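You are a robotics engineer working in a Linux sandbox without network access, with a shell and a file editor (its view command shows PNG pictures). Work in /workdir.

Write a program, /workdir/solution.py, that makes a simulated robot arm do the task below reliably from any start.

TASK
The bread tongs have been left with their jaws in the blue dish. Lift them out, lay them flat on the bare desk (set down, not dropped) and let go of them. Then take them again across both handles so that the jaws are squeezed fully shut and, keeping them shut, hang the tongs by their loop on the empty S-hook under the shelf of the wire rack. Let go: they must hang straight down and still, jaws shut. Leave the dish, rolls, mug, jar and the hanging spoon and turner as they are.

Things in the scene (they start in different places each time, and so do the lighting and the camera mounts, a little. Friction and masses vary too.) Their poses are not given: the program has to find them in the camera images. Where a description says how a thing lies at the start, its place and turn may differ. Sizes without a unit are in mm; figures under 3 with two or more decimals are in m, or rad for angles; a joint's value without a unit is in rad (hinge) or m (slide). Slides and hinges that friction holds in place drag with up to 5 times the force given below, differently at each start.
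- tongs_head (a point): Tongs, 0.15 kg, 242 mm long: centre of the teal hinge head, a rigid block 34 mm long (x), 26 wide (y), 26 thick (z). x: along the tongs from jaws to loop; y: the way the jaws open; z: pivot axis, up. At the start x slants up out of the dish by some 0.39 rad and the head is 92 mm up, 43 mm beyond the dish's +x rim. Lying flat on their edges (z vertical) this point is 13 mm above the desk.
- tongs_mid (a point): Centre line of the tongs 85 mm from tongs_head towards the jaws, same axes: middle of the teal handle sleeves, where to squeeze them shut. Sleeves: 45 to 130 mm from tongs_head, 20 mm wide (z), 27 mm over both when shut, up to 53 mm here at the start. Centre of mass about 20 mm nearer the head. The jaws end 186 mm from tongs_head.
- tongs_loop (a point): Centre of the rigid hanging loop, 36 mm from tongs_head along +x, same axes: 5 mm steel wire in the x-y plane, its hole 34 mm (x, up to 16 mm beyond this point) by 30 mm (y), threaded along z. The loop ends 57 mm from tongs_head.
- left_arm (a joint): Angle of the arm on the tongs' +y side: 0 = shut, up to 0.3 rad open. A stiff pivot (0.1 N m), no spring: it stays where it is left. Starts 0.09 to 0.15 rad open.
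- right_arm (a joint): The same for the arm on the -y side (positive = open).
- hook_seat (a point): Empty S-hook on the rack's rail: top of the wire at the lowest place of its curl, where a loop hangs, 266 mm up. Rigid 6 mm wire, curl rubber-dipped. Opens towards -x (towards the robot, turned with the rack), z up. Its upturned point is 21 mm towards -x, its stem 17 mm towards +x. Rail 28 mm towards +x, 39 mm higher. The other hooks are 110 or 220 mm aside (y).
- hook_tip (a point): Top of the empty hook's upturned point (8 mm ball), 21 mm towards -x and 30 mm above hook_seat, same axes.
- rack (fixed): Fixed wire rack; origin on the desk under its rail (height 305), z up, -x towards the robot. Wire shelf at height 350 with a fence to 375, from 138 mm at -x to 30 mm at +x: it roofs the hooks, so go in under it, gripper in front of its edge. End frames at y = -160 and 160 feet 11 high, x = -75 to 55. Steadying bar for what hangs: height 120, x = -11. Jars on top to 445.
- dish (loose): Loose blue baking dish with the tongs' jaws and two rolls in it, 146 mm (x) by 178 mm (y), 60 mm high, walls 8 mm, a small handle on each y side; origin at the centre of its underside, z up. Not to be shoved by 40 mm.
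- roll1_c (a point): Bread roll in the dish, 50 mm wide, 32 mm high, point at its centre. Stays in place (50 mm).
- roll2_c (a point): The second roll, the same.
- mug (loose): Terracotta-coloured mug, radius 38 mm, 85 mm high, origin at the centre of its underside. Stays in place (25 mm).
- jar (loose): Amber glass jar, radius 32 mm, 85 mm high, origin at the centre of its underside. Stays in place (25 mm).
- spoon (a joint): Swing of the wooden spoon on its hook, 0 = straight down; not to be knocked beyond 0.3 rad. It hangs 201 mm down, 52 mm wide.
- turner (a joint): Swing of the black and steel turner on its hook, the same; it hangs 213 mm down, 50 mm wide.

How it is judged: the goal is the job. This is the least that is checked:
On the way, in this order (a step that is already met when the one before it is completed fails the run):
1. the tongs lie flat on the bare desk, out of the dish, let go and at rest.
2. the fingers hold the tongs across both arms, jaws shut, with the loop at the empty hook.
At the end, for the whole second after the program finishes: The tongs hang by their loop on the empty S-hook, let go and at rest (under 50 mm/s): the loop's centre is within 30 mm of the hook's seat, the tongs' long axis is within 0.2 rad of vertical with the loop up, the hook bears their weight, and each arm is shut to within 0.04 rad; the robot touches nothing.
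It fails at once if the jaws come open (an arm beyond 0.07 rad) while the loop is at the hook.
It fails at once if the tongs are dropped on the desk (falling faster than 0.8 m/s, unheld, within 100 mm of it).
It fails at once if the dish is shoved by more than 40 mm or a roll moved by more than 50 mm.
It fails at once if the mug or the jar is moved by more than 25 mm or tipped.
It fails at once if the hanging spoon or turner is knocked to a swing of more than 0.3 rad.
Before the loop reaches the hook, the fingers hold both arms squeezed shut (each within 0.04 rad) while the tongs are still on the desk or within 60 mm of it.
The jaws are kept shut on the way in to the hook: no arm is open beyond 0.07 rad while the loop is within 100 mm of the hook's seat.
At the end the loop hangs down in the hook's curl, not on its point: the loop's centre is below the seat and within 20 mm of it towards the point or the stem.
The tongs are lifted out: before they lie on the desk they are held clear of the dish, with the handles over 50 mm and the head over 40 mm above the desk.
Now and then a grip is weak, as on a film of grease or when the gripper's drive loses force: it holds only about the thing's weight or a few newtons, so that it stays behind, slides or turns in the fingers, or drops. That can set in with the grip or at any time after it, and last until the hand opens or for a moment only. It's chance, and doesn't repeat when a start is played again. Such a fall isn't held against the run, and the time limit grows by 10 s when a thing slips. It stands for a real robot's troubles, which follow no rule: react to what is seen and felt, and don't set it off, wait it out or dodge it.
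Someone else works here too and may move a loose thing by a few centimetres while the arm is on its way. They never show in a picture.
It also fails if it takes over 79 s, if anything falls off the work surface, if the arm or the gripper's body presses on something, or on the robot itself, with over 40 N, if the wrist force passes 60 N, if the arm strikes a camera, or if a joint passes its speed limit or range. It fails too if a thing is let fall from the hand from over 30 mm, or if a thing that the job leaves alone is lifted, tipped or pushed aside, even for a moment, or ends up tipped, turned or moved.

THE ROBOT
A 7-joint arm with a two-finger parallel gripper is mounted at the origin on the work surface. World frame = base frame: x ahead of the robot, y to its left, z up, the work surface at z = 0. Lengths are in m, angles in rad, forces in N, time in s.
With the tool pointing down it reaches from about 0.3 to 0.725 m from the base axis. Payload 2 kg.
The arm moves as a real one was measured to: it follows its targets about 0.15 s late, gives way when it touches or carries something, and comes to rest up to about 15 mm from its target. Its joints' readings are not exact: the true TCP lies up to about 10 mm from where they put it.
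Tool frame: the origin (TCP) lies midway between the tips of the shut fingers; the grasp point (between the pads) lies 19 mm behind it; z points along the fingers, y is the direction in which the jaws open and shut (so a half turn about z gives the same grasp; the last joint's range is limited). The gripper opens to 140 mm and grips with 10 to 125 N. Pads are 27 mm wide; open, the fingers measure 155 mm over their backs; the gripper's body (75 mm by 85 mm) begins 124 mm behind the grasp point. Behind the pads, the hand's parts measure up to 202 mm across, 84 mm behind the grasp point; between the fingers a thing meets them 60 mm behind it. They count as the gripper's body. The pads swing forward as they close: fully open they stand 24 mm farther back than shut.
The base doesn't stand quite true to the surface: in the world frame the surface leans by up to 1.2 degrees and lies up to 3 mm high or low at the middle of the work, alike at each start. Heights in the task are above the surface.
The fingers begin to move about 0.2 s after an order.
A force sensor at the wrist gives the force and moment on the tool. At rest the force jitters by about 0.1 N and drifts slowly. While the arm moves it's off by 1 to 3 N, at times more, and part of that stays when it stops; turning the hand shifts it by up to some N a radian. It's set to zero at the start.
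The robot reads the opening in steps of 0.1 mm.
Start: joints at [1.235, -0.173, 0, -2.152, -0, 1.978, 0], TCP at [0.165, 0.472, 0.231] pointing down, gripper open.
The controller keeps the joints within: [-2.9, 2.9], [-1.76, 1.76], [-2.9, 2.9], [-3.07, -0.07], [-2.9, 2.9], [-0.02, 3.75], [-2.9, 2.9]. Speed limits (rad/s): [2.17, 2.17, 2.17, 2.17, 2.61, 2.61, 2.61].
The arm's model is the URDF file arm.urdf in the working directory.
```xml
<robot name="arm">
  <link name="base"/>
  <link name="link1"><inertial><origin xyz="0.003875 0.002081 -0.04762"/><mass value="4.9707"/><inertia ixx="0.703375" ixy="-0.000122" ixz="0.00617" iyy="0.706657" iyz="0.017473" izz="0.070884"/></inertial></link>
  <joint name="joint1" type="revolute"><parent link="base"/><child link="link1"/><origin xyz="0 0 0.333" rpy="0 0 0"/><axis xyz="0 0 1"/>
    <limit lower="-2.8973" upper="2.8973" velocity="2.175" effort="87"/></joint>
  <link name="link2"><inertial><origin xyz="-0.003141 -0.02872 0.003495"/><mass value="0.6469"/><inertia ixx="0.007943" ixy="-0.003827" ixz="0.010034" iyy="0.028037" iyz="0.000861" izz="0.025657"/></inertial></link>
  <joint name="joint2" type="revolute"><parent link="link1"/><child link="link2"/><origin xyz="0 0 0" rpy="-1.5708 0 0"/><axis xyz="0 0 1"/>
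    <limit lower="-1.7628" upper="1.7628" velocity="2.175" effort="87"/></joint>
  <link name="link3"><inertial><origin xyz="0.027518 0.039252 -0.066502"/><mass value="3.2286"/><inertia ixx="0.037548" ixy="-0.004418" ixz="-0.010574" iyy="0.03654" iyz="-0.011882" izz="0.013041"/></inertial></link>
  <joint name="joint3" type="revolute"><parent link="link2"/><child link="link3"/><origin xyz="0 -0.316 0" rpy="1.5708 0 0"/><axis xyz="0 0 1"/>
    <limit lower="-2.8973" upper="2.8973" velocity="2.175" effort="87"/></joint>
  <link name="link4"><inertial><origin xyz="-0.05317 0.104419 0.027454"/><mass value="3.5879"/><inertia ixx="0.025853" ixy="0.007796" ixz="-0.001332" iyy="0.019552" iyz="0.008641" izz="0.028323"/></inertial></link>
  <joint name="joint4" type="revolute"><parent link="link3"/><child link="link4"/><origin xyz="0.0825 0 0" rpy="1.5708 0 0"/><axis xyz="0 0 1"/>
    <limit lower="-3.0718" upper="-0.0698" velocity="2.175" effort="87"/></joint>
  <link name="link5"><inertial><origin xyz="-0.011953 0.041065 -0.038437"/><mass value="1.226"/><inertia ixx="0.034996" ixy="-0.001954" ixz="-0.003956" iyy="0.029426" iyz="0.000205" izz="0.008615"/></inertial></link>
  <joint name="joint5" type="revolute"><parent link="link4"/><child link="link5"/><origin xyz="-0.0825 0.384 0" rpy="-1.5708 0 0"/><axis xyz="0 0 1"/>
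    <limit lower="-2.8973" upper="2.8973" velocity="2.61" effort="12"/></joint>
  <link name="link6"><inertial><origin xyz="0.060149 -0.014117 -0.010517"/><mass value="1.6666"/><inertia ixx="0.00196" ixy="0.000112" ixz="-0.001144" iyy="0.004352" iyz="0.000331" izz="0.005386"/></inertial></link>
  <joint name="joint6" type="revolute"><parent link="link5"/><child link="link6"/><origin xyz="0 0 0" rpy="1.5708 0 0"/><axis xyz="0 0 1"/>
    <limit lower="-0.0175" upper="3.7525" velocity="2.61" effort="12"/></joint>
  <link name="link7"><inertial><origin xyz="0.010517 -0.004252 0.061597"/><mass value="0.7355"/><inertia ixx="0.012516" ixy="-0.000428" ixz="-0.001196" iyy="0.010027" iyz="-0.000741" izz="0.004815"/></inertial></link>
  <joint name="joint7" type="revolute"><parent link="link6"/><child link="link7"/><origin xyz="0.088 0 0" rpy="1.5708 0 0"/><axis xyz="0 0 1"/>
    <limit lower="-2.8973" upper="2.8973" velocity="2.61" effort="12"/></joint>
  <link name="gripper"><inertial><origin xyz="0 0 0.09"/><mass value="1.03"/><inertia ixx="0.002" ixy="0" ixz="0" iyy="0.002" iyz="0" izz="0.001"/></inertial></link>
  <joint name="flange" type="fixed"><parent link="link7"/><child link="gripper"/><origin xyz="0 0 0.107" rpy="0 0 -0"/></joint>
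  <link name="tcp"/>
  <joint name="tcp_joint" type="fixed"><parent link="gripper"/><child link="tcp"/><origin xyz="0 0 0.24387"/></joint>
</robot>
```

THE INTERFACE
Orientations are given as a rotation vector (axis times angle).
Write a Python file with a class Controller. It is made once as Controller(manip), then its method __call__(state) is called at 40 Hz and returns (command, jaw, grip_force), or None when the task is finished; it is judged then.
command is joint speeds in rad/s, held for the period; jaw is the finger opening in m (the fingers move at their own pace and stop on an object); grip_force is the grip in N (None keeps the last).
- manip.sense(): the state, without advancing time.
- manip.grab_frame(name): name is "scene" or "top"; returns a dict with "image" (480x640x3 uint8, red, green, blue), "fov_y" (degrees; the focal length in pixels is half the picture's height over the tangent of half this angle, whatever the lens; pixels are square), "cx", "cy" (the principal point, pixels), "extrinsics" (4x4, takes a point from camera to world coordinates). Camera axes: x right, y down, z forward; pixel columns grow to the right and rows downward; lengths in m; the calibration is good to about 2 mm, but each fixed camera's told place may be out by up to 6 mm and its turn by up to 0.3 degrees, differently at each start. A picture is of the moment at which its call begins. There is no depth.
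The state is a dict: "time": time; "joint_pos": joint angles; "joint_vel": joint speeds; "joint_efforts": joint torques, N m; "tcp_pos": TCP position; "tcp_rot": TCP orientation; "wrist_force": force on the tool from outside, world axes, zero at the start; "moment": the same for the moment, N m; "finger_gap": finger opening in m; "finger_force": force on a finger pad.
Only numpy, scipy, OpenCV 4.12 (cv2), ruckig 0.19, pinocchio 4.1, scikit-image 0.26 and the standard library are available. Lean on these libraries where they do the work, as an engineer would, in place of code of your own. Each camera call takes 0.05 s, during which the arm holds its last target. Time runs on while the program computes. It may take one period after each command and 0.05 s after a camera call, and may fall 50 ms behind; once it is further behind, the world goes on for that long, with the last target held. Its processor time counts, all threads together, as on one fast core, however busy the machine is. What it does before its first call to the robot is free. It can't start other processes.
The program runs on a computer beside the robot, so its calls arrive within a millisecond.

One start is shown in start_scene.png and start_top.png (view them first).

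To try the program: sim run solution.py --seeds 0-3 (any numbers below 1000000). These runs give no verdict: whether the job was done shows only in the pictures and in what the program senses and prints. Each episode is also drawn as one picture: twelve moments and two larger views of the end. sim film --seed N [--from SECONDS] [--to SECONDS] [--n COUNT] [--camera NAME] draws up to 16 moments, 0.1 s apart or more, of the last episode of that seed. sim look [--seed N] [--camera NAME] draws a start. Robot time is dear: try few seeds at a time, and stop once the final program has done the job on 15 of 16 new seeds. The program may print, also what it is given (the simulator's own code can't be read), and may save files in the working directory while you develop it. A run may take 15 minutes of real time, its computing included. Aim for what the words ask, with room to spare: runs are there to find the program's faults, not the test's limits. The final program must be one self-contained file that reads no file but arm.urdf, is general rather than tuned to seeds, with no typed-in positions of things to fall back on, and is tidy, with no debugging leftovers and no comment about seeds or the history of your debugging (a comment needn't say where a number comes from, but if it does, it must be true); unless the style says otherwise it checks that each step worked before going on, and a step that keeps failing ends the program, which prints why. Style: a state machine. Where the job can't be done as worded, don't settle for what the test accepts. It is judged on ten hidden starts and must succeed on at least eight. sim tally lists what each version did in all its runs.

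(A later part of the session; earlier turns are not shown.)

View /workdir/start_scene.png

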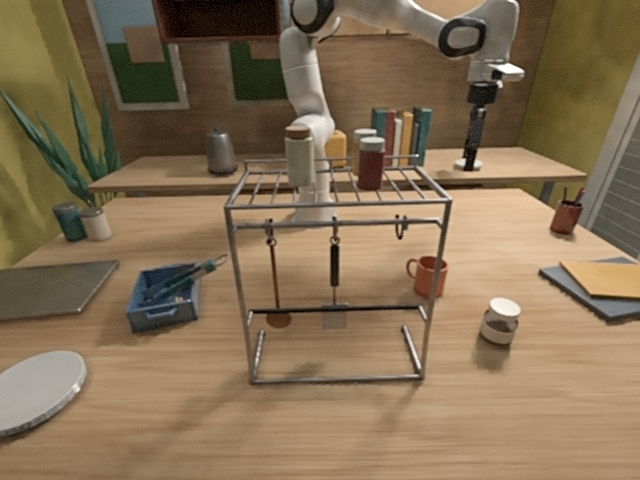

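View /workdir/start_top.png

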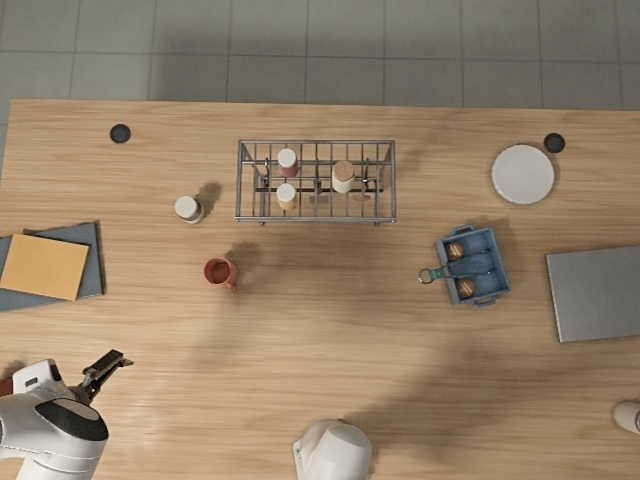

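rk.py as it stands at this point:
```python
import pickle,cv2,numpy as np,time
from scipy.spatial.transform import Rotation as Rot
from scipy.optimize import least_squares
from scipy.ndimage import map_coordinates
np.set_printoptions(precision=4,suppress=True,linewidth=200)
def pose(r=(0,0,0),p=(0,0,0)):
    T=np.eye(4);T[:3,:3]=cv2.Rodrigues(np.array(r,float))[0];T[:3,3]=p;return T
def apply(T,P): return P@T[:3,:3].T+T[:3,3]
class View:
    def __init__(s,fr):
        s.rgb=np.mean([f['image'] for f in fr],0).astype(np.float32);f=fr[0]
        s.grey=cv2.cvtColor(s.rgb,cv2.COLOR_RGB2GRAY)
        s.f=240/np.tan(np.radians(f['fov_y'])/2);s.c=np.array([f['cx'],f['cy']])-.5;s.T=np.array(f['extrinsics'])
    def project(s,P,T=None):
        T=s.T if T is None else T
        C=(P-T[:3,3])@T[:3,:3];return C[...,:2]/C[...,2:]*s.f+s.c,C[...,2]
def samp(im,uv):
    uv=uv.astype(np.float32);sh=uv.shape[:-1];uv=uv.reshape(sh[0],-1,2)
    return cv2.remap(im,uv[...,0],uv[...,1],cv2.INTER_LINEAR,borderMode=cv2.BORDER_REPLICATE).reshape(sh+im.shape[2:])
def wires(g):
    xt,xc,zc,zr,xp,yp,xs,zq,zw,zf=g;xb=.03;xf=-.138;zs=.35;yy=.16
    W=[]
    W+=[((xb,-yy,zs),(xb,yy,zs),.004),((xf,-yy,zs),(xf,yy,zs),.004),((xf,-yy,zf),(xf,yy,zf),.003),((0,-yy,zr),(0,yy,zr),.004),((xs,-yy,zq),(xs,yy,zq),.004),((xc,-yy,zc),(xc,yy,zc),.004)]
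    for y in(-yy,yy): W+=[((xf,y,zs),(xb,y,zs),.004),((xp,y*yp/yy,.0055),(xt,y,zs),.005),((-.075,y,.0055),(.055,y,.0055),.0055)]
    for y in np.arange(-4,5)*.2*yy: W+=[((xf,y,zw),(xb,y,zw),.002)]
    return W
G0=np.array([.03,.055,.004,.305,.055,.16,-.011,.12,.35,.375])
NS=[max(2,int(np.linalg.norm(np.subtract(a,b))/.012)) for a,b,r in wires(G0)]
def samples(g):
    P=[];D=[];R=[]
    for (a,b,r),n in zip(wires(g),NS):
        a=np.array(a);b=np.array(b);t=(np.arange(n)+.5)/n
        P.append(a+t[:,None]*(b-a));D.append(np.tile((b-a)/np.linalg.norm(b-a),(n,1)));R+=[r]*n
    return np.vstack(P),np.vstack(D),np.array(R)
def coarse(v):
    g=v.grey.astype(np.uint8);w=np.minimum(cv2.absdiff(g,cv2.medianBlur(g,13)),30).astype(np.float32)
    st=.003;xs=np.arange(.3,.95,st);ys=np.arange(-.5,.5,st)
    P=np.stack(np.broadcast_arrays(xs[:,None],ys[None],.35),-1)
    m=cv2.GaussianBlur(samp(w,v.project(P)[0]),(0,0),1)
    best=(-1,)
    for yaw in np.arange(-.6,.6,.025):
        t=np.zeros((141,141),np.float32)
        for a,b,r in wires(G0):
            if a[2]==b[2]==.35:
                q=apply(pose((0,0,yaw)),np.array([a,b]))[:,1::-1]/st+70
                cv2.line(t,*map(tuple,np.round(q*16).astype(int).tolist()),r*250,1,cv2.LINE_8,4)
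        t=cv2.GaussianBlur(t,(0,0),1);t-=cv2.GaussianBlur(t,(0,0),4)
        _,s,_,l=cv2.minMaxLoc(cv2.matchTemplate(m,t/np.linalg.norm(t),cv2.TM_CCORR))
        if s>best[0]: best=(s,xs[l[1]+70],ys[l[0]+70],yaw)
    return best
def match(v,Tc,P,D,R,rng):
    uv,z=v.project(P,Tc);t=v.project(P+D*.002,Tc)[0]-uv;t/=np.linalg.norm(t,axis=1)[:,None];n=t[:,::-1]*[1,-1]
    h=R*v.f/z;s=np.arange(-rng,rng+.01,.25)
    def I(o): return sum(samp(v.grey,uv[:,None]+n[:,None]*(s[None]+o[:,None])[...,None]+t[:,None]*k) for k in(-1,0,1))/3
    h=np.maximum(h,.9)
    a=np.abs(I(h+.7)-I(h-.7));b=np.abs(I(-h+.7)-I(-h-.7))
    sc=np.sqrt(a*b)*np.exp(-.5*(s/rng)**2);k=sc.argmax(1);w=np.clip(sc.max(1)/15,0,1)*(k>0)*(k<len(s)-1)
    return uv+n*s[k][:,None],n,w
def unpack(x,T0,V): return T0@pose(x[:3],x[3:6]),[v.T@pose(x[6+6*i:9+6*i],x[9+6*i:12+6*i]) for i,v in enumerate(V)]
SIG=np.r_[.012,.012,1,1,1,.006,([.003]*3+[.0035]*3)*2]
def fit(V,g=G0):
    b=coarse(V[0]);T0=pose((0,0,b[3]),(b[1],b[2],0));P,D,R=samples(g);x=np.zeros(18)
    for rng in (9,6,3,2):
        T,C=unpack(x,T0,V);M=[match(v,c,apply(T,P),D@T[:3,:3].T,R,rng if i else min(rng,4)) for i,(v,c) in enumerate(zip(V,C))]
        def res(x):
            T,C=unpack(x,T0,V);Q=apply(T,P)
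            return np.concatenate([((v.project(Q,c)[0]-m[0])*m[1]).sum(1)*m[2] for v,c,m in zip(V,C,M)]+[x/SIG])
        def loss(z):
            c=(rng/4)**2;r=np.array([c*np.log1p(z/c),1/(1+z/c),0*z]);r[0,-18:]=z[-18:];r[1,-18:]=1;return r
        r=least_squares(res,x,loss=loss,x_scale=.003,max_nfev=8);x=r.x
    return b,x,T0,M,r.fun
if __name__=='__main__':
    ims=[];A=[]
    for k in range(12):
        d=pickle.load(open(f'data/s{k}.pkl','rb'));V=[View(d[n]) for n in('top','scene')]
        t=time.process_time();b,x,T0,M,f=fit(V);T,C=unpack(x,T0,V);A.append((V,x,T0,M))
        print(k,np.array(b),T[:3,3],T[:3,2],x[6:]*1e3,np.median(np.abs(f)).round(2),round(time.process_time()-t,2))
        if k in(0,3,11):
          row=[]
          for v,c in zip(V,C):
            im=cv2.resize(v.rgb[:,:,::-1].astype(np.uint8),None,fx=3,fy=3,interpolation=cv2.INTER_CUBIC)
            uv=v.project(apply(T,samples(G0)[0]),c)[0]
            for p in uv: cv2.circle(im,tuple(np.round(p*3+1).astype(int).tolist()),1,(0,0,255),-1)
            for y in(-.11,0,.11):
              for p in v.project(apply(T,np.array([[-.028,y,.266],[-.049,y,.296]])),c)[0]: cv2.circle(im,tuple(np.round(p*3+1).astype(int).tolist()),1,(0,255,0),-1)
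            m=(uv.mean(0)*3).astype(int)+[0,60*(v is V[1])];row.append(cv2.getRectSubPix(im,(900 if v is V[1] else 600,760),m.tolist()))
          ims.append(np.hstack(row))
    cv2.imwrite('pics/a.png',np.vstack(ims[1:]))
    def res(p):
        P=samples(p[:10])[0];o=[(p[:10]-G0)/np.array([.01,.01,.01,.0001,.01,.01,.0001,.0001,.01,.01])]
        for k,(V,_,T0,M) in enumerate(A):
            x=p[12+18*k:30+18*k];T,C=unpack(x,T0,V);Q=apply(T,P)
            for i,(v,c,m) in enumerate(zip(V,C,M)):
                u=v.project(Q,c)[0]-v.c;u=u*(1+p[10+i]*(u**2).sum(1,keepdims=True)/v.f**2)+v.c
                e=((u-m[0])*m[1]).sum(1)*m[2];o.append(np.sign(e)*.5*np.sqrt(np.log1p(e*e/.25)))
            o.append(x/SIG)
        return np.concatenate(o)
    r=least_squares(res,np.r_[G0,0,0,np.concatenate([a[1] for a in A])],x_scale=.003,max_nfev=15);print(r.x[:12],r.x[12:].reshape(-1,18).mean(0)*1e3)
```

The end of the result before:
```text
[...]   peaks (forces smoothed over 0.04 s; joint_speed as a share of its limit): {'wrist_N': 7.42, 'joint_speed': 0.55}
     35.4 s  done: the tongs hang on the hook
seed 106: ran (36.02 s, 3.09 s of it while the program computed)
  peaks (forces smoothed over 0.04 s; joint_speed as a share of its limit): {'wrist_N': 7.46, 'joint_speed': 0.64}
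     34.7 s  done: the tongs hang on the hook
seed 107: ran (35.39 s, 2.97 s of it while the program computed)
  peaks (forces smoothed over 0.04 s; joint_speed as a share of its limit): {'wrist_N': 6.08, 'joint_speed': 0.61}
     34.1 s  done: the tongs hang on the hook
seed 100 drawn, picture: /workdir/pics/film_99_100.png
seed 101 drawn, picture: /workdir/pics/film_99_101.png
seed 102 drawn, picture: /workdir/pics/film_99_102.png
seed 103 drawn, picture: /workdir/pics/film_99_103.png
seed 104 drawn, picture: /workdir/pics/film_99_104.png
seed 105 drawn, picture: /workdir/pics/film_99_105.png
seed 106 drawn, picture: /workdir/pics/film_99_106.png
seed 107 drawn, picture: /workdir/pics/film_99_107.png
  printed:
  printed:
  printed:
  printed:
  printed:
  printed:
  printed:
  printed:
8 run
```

```bash
cd /workdir && sim run solution.py --seeds 108-115 > o2; grep -E '^seed .*: |peaks|done|stopped' o2 | cut -c1-130; grep -vE '^seed|peaks|done|printed|  (survey|locate|approach|grasp|lift|lay_down|carry|aim|thread|lower|release|verify)$' o2; grep -c ' s  ' o1 o2
python - <<'E'
import cv2,glob,numpy as np,re
fs=[re.search(r'picture: (\S+)',l)[1] for f in('o1','o2') for l in open(f) if 'picture:' in l]
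ims=[cv2.imread(f) for f in fs]
def lab(t,f): t=t.copy();cv2.putText(t,f[-7:-4],(4,t.shape[0]-6),0,.6,(0,255,255),2);return t
sc=[lab(im[675+60:675+400,600+20:1200-20],f) for im,f in zip(ims,fs)]
for k in (0,1): cv2.imwrite(f'pics/e{k}.png',np.vstack([np.hstack(sc[8*k+2*r:8*k+2*r+2]) for r in range(4)]))
mid=[lab(im[225:450,0:300],f) for im,f in zip(ims,fs)]
cv2.imwrite('pics/m.png',np.vstack([np.hstack(mid[4*r:4*r+4]) for r in range(4)]))
E
```

View /workdir/pics/e0.png

View /workdir/pics/e1.png

```text
seed 108: ran (36.51 s, 3.03 s of it while the program computed)
  peaks (forces smoothed over 0.04 s; joint_speed as a share of its limit): {'wrist_N': 7.8, 'joint_speed': 0.56}
     35.2 s  done: the tongs hang on the hook
seed 109: ran (35.87 s, 2.92 s of it while the program computed)
  peaks (forces smoothed over 0.04 s; joint_speed as a share of its limit): {'wrist_N': 6.98, 'joint_speed': 0.69}
     34.6 s  done: the tongs hang on the hook
seed 110: ran (34.73 s, 3.02 s of it while the program computed)
  peaks (forces smoothed over 0.04 s; joint_speed as a share of its limit): {'wrist_N': 15.21, 'joint_speed': 0.64}
     33.4 s  done: the tongs hang on the hook
seed 111: ran (36.24 s, 2.94 s of it while the program computed)
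  peaks (forces smoothed over 0.04 s; joint_speed as a share of its limit): {'wrist_N': 10.85, 'joint_speed': 0.61}
     34.9 s  done: the tongs hang on the hook
seed 112: ran (35.86 s, 2.91 s of it while the program computed)
  peaks (forces smoothed over 0.04 s; joint_speed as a share of its limit): {'wrist_N': 6.17, 'joint_speed': 0.59}
     34.6 s  done: the tongs hang on the hook
seed 113: ran (36.93 s, 3.16 s of it while the program computed)
  peaks (forces smoothed over 0.04 s; joint_speed as a share of its limit): {'wrist_N': 7.4, 'joint_speed': 0.71}
     35.6 s  done: the tongs hang on the hook
seed 114: ran (35.67 s, 2.77 s of it while the program computed)
  peaks (forces smoothed over 0.04 s; joint_speed as a share of its limit): {'wrist_N': 7.54, 'joint_speed': 0.59}
     34.4 s  done: the tongs hang on the hook
seed 115: ran (36.58 s, 2.88 s of it while the program computed)
  peaks (forces smoothed over 0.04 s; joint_speed as a share of its limit): {'wrist_N': 8.08, 'joint_speed': 0.62}
     35.3 s  done: the tongs hang on the hook
seed 108 drawn, picture: /workdir/pics/film_107_108.png
seed 109 drawn, picture: /workdir/pics/film_107_109.png
seed 110 drawn, picture: /workdir/pics/film_107_110.png
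seed 111 drawn, picture: /workdir/pics/film_107_111.png
seed 112 drawn, picture: /workdir/pics/film_107_112.png
seed 113 drawn, picture: /workdir/pics/film_107_113.png
seed 114 drawn, picture: /workdir/pics/film_107_114.png
seed 115 drawn, picture: /workdir/pics/film_107_115.png
8 run
o1:136
o2:136
```

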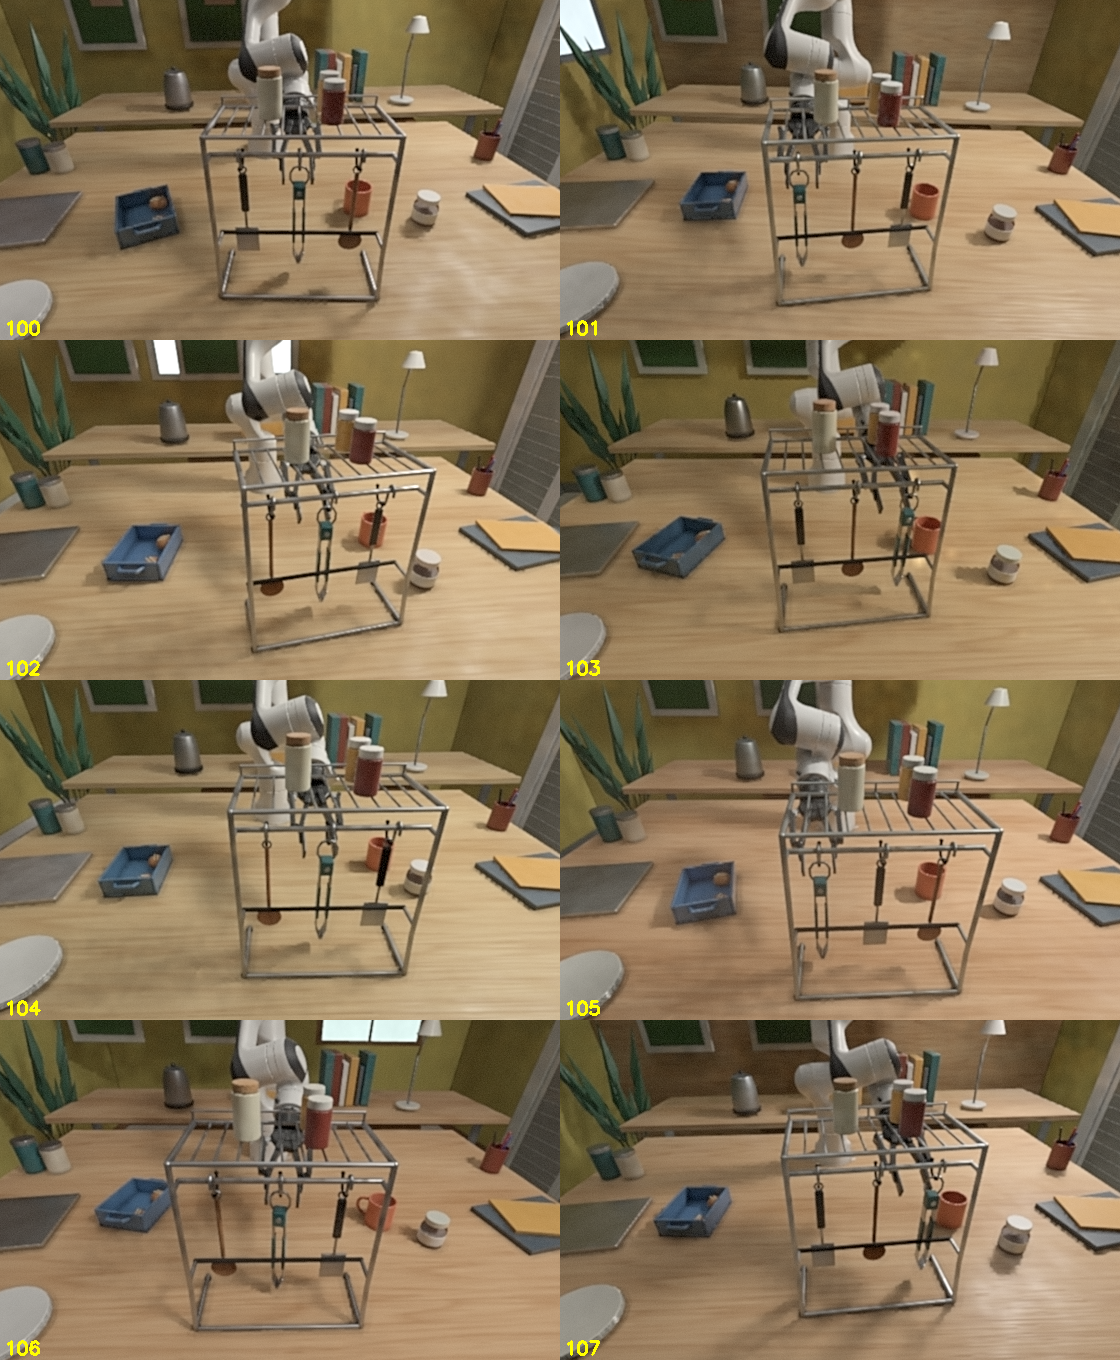

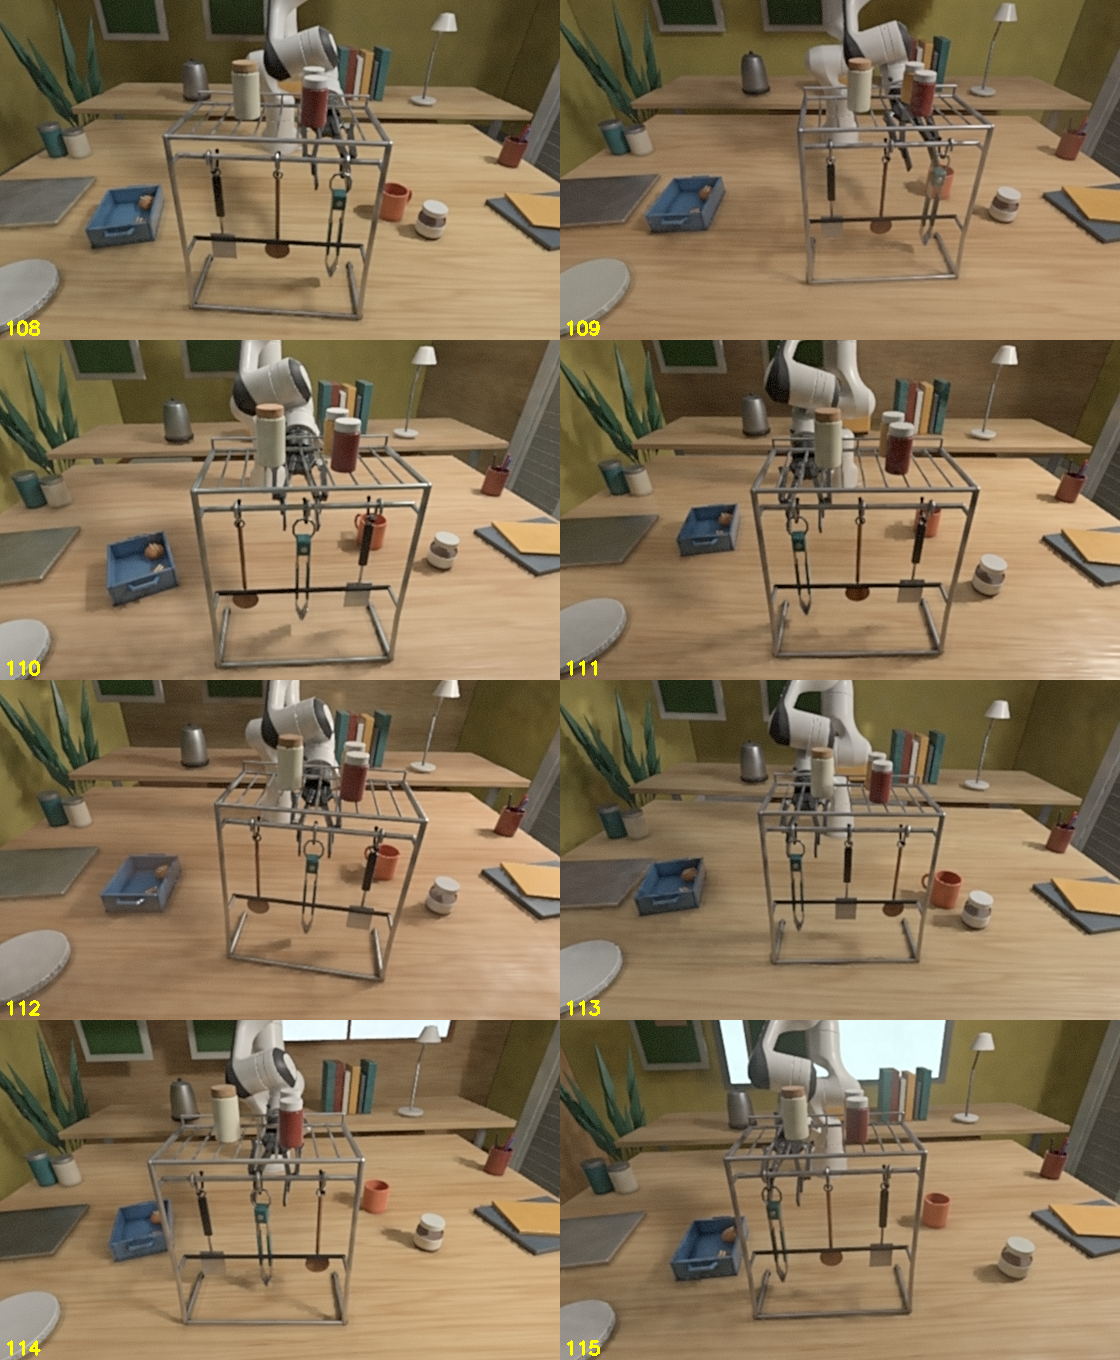

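```bash
cd /workdir && python - <<'E'
import cv2,numpy as np,re
fs=[re.search(r'picture: (\S+)',l)[1] for f in('o1','o2') for l in open(f) if 'picture:' in l]
T=[]
for f in fs:
    im=cv2.imread(f);a,b=(cv2.cvtColor(x,cv2.COLOR_BGR2GRAY)[85:185,20:280] for x in (im[:225,:300],im[450:675,900:]))
    t=cv2.resize(np.dstack([b,b,a]),None,fx=2.2,fy=2.2,interpolation=cv2.INTER_CUBIC);cv2.putText(t,f[-7:-4],(4,210),0,.6,(0,255,255),2);T.append(t)
T+=[T[0]*0]*2
cv2.imwrite('pics/a.png',np.vstack([np.hstack(T[3*r:3*r+3]) for r in range(6)]))
E
sim tally | tail -45 | cut -c1-170; md5sum solution.py
```

View /workdir/pics/a.png

```text
versions 1-26: 80 runs
version 27, f_b.py: 1 runs, on seeds 45; peak wrist force 6 N, highest fall 144 mm, largest shift of a thing to be left alone 0 mm
version 28, f_a.py: 1 runs, on seeds 51; peak wrist force 4 N, highest fall 0 mm, largest shift of a thing to be left alone 0 mm
version 29, f_b.py: 1 runs, on seeds 52; peak wrist force 9 N, highest fall 0 mm, largest shift of a thing to be left alone 0 mm
version 30, f_c.py: 1 runs, on seeds 46; peak wrist force 12 N, highest fall 92 mm, largest shift of a thing to be left alone 0 mm
version 31, f_a.py: 1 runs, on seeds 51; peak wrist force 6 N, highest fall 0 mm, largest shift of a thing to be left alone 0 mm
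version 32, f_c.py: 1 runs, on seeds 46; peak wrist force 9 N, highest fall 95 mm, largest shift of a thing to be left alone 0 mm
version 33, f_a.py: 1 runs, on seeds 53; peak wrist force 5 N, highest fall 0 mm, largest shift of a thing to be left alone 0 mm
version 34, f_a.py: 1 runs, on seeds 53; peak wrist force 7 N, highest fall 2 mm, largest shift of a thing to be left alone 0 mm
version 35, f_a.py: 1 runs, on seeds 54; peak wrist force 6 N, highest fall 0 mm, largest shift of a thing to be left alone 0 mm
version 36, f_a.py: 1 runs, on seeds 54; peak wrist force 13 N, highest fall 7 mm, largest shift of a thing to be left alone 0 mm
version 37, f_a.py: 1 runs, on seeds 55; peak wrist force 8 N, highest fall 3 mm, largest shift of a thing to be left alone 0 mm
version 38, solution.py as it stands: 16 runs, on seeds 100-115; peak wrist force 15 N, highest fall 6 mm, largest shift of a thing to be left alone 0 mm
7ea0f26fb36073067a0957d51a1d40ff  solution.py
```

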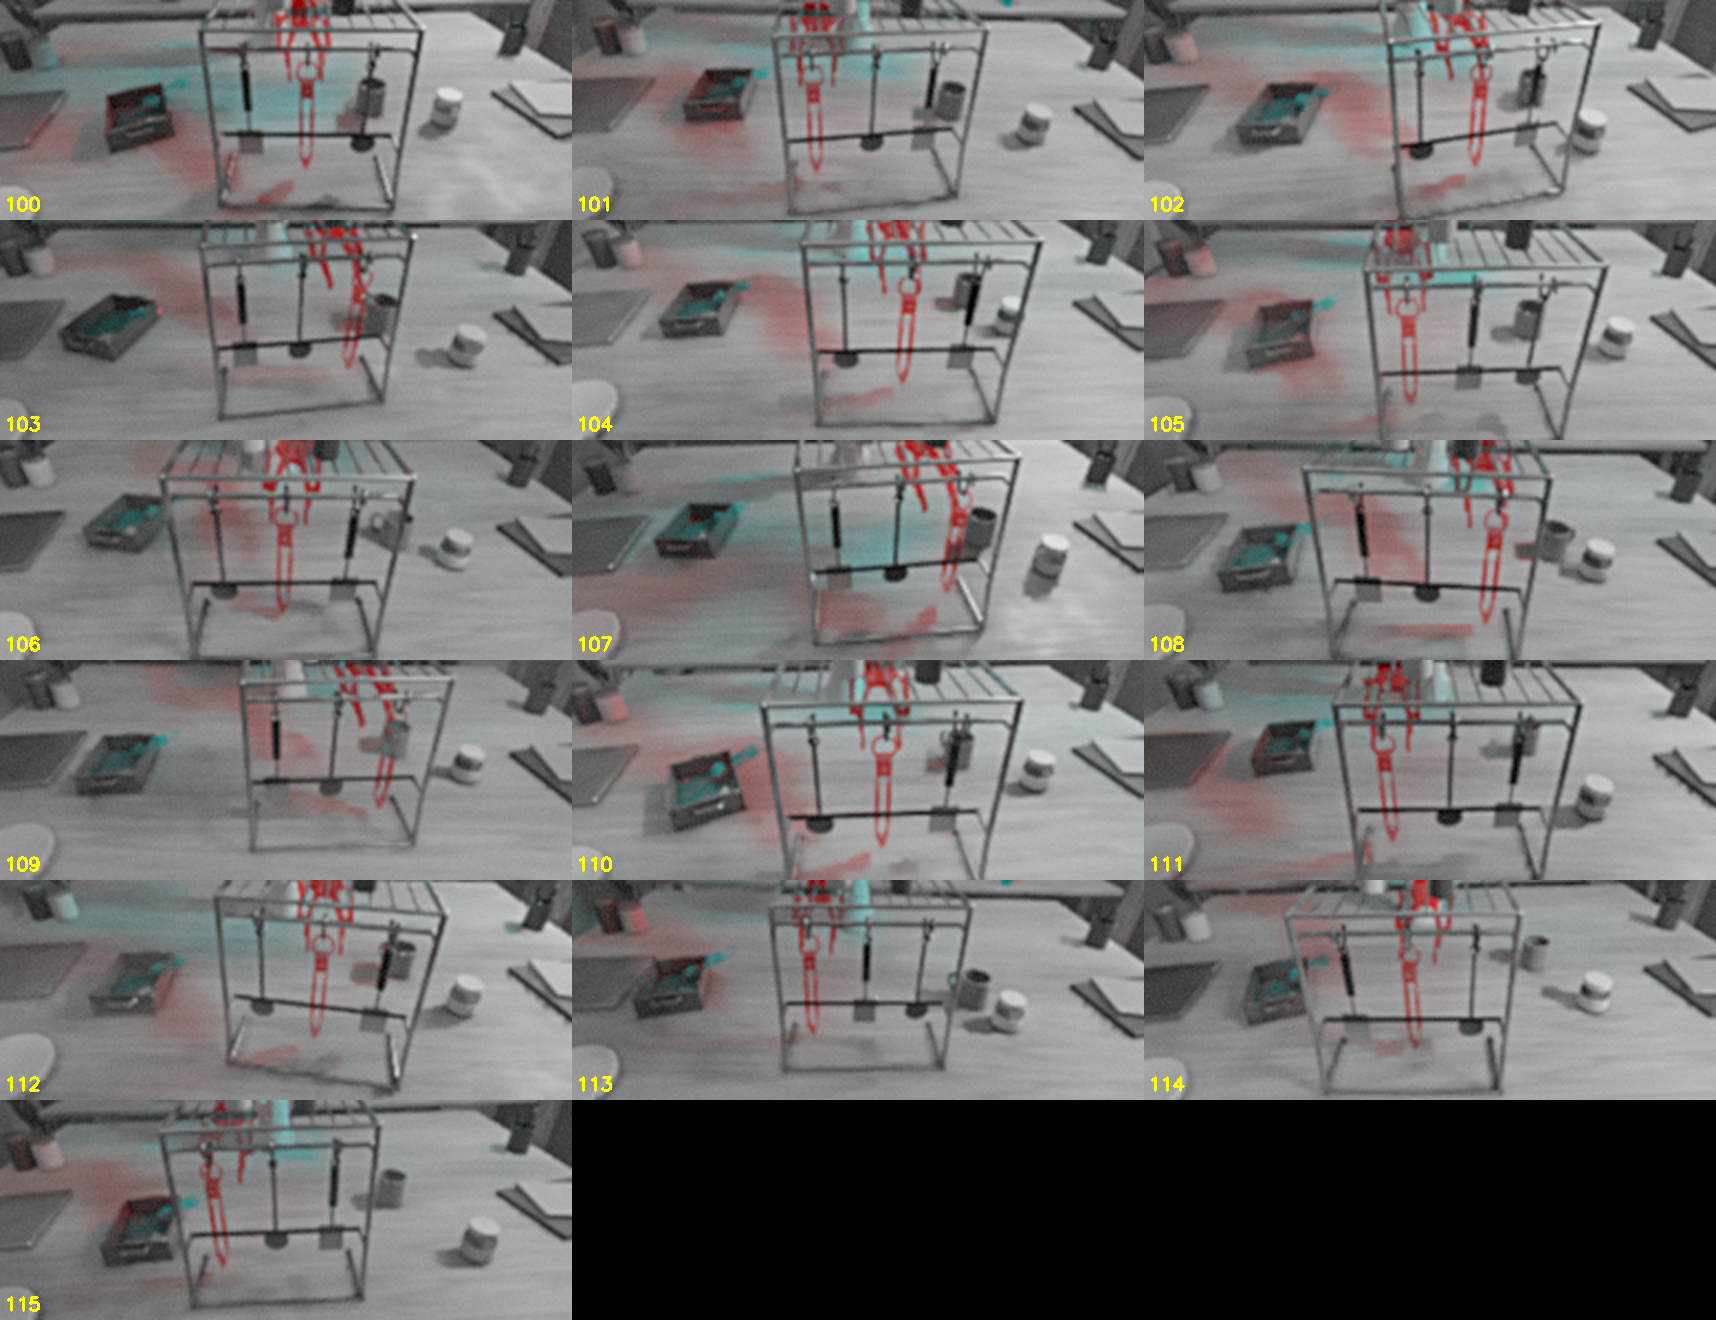

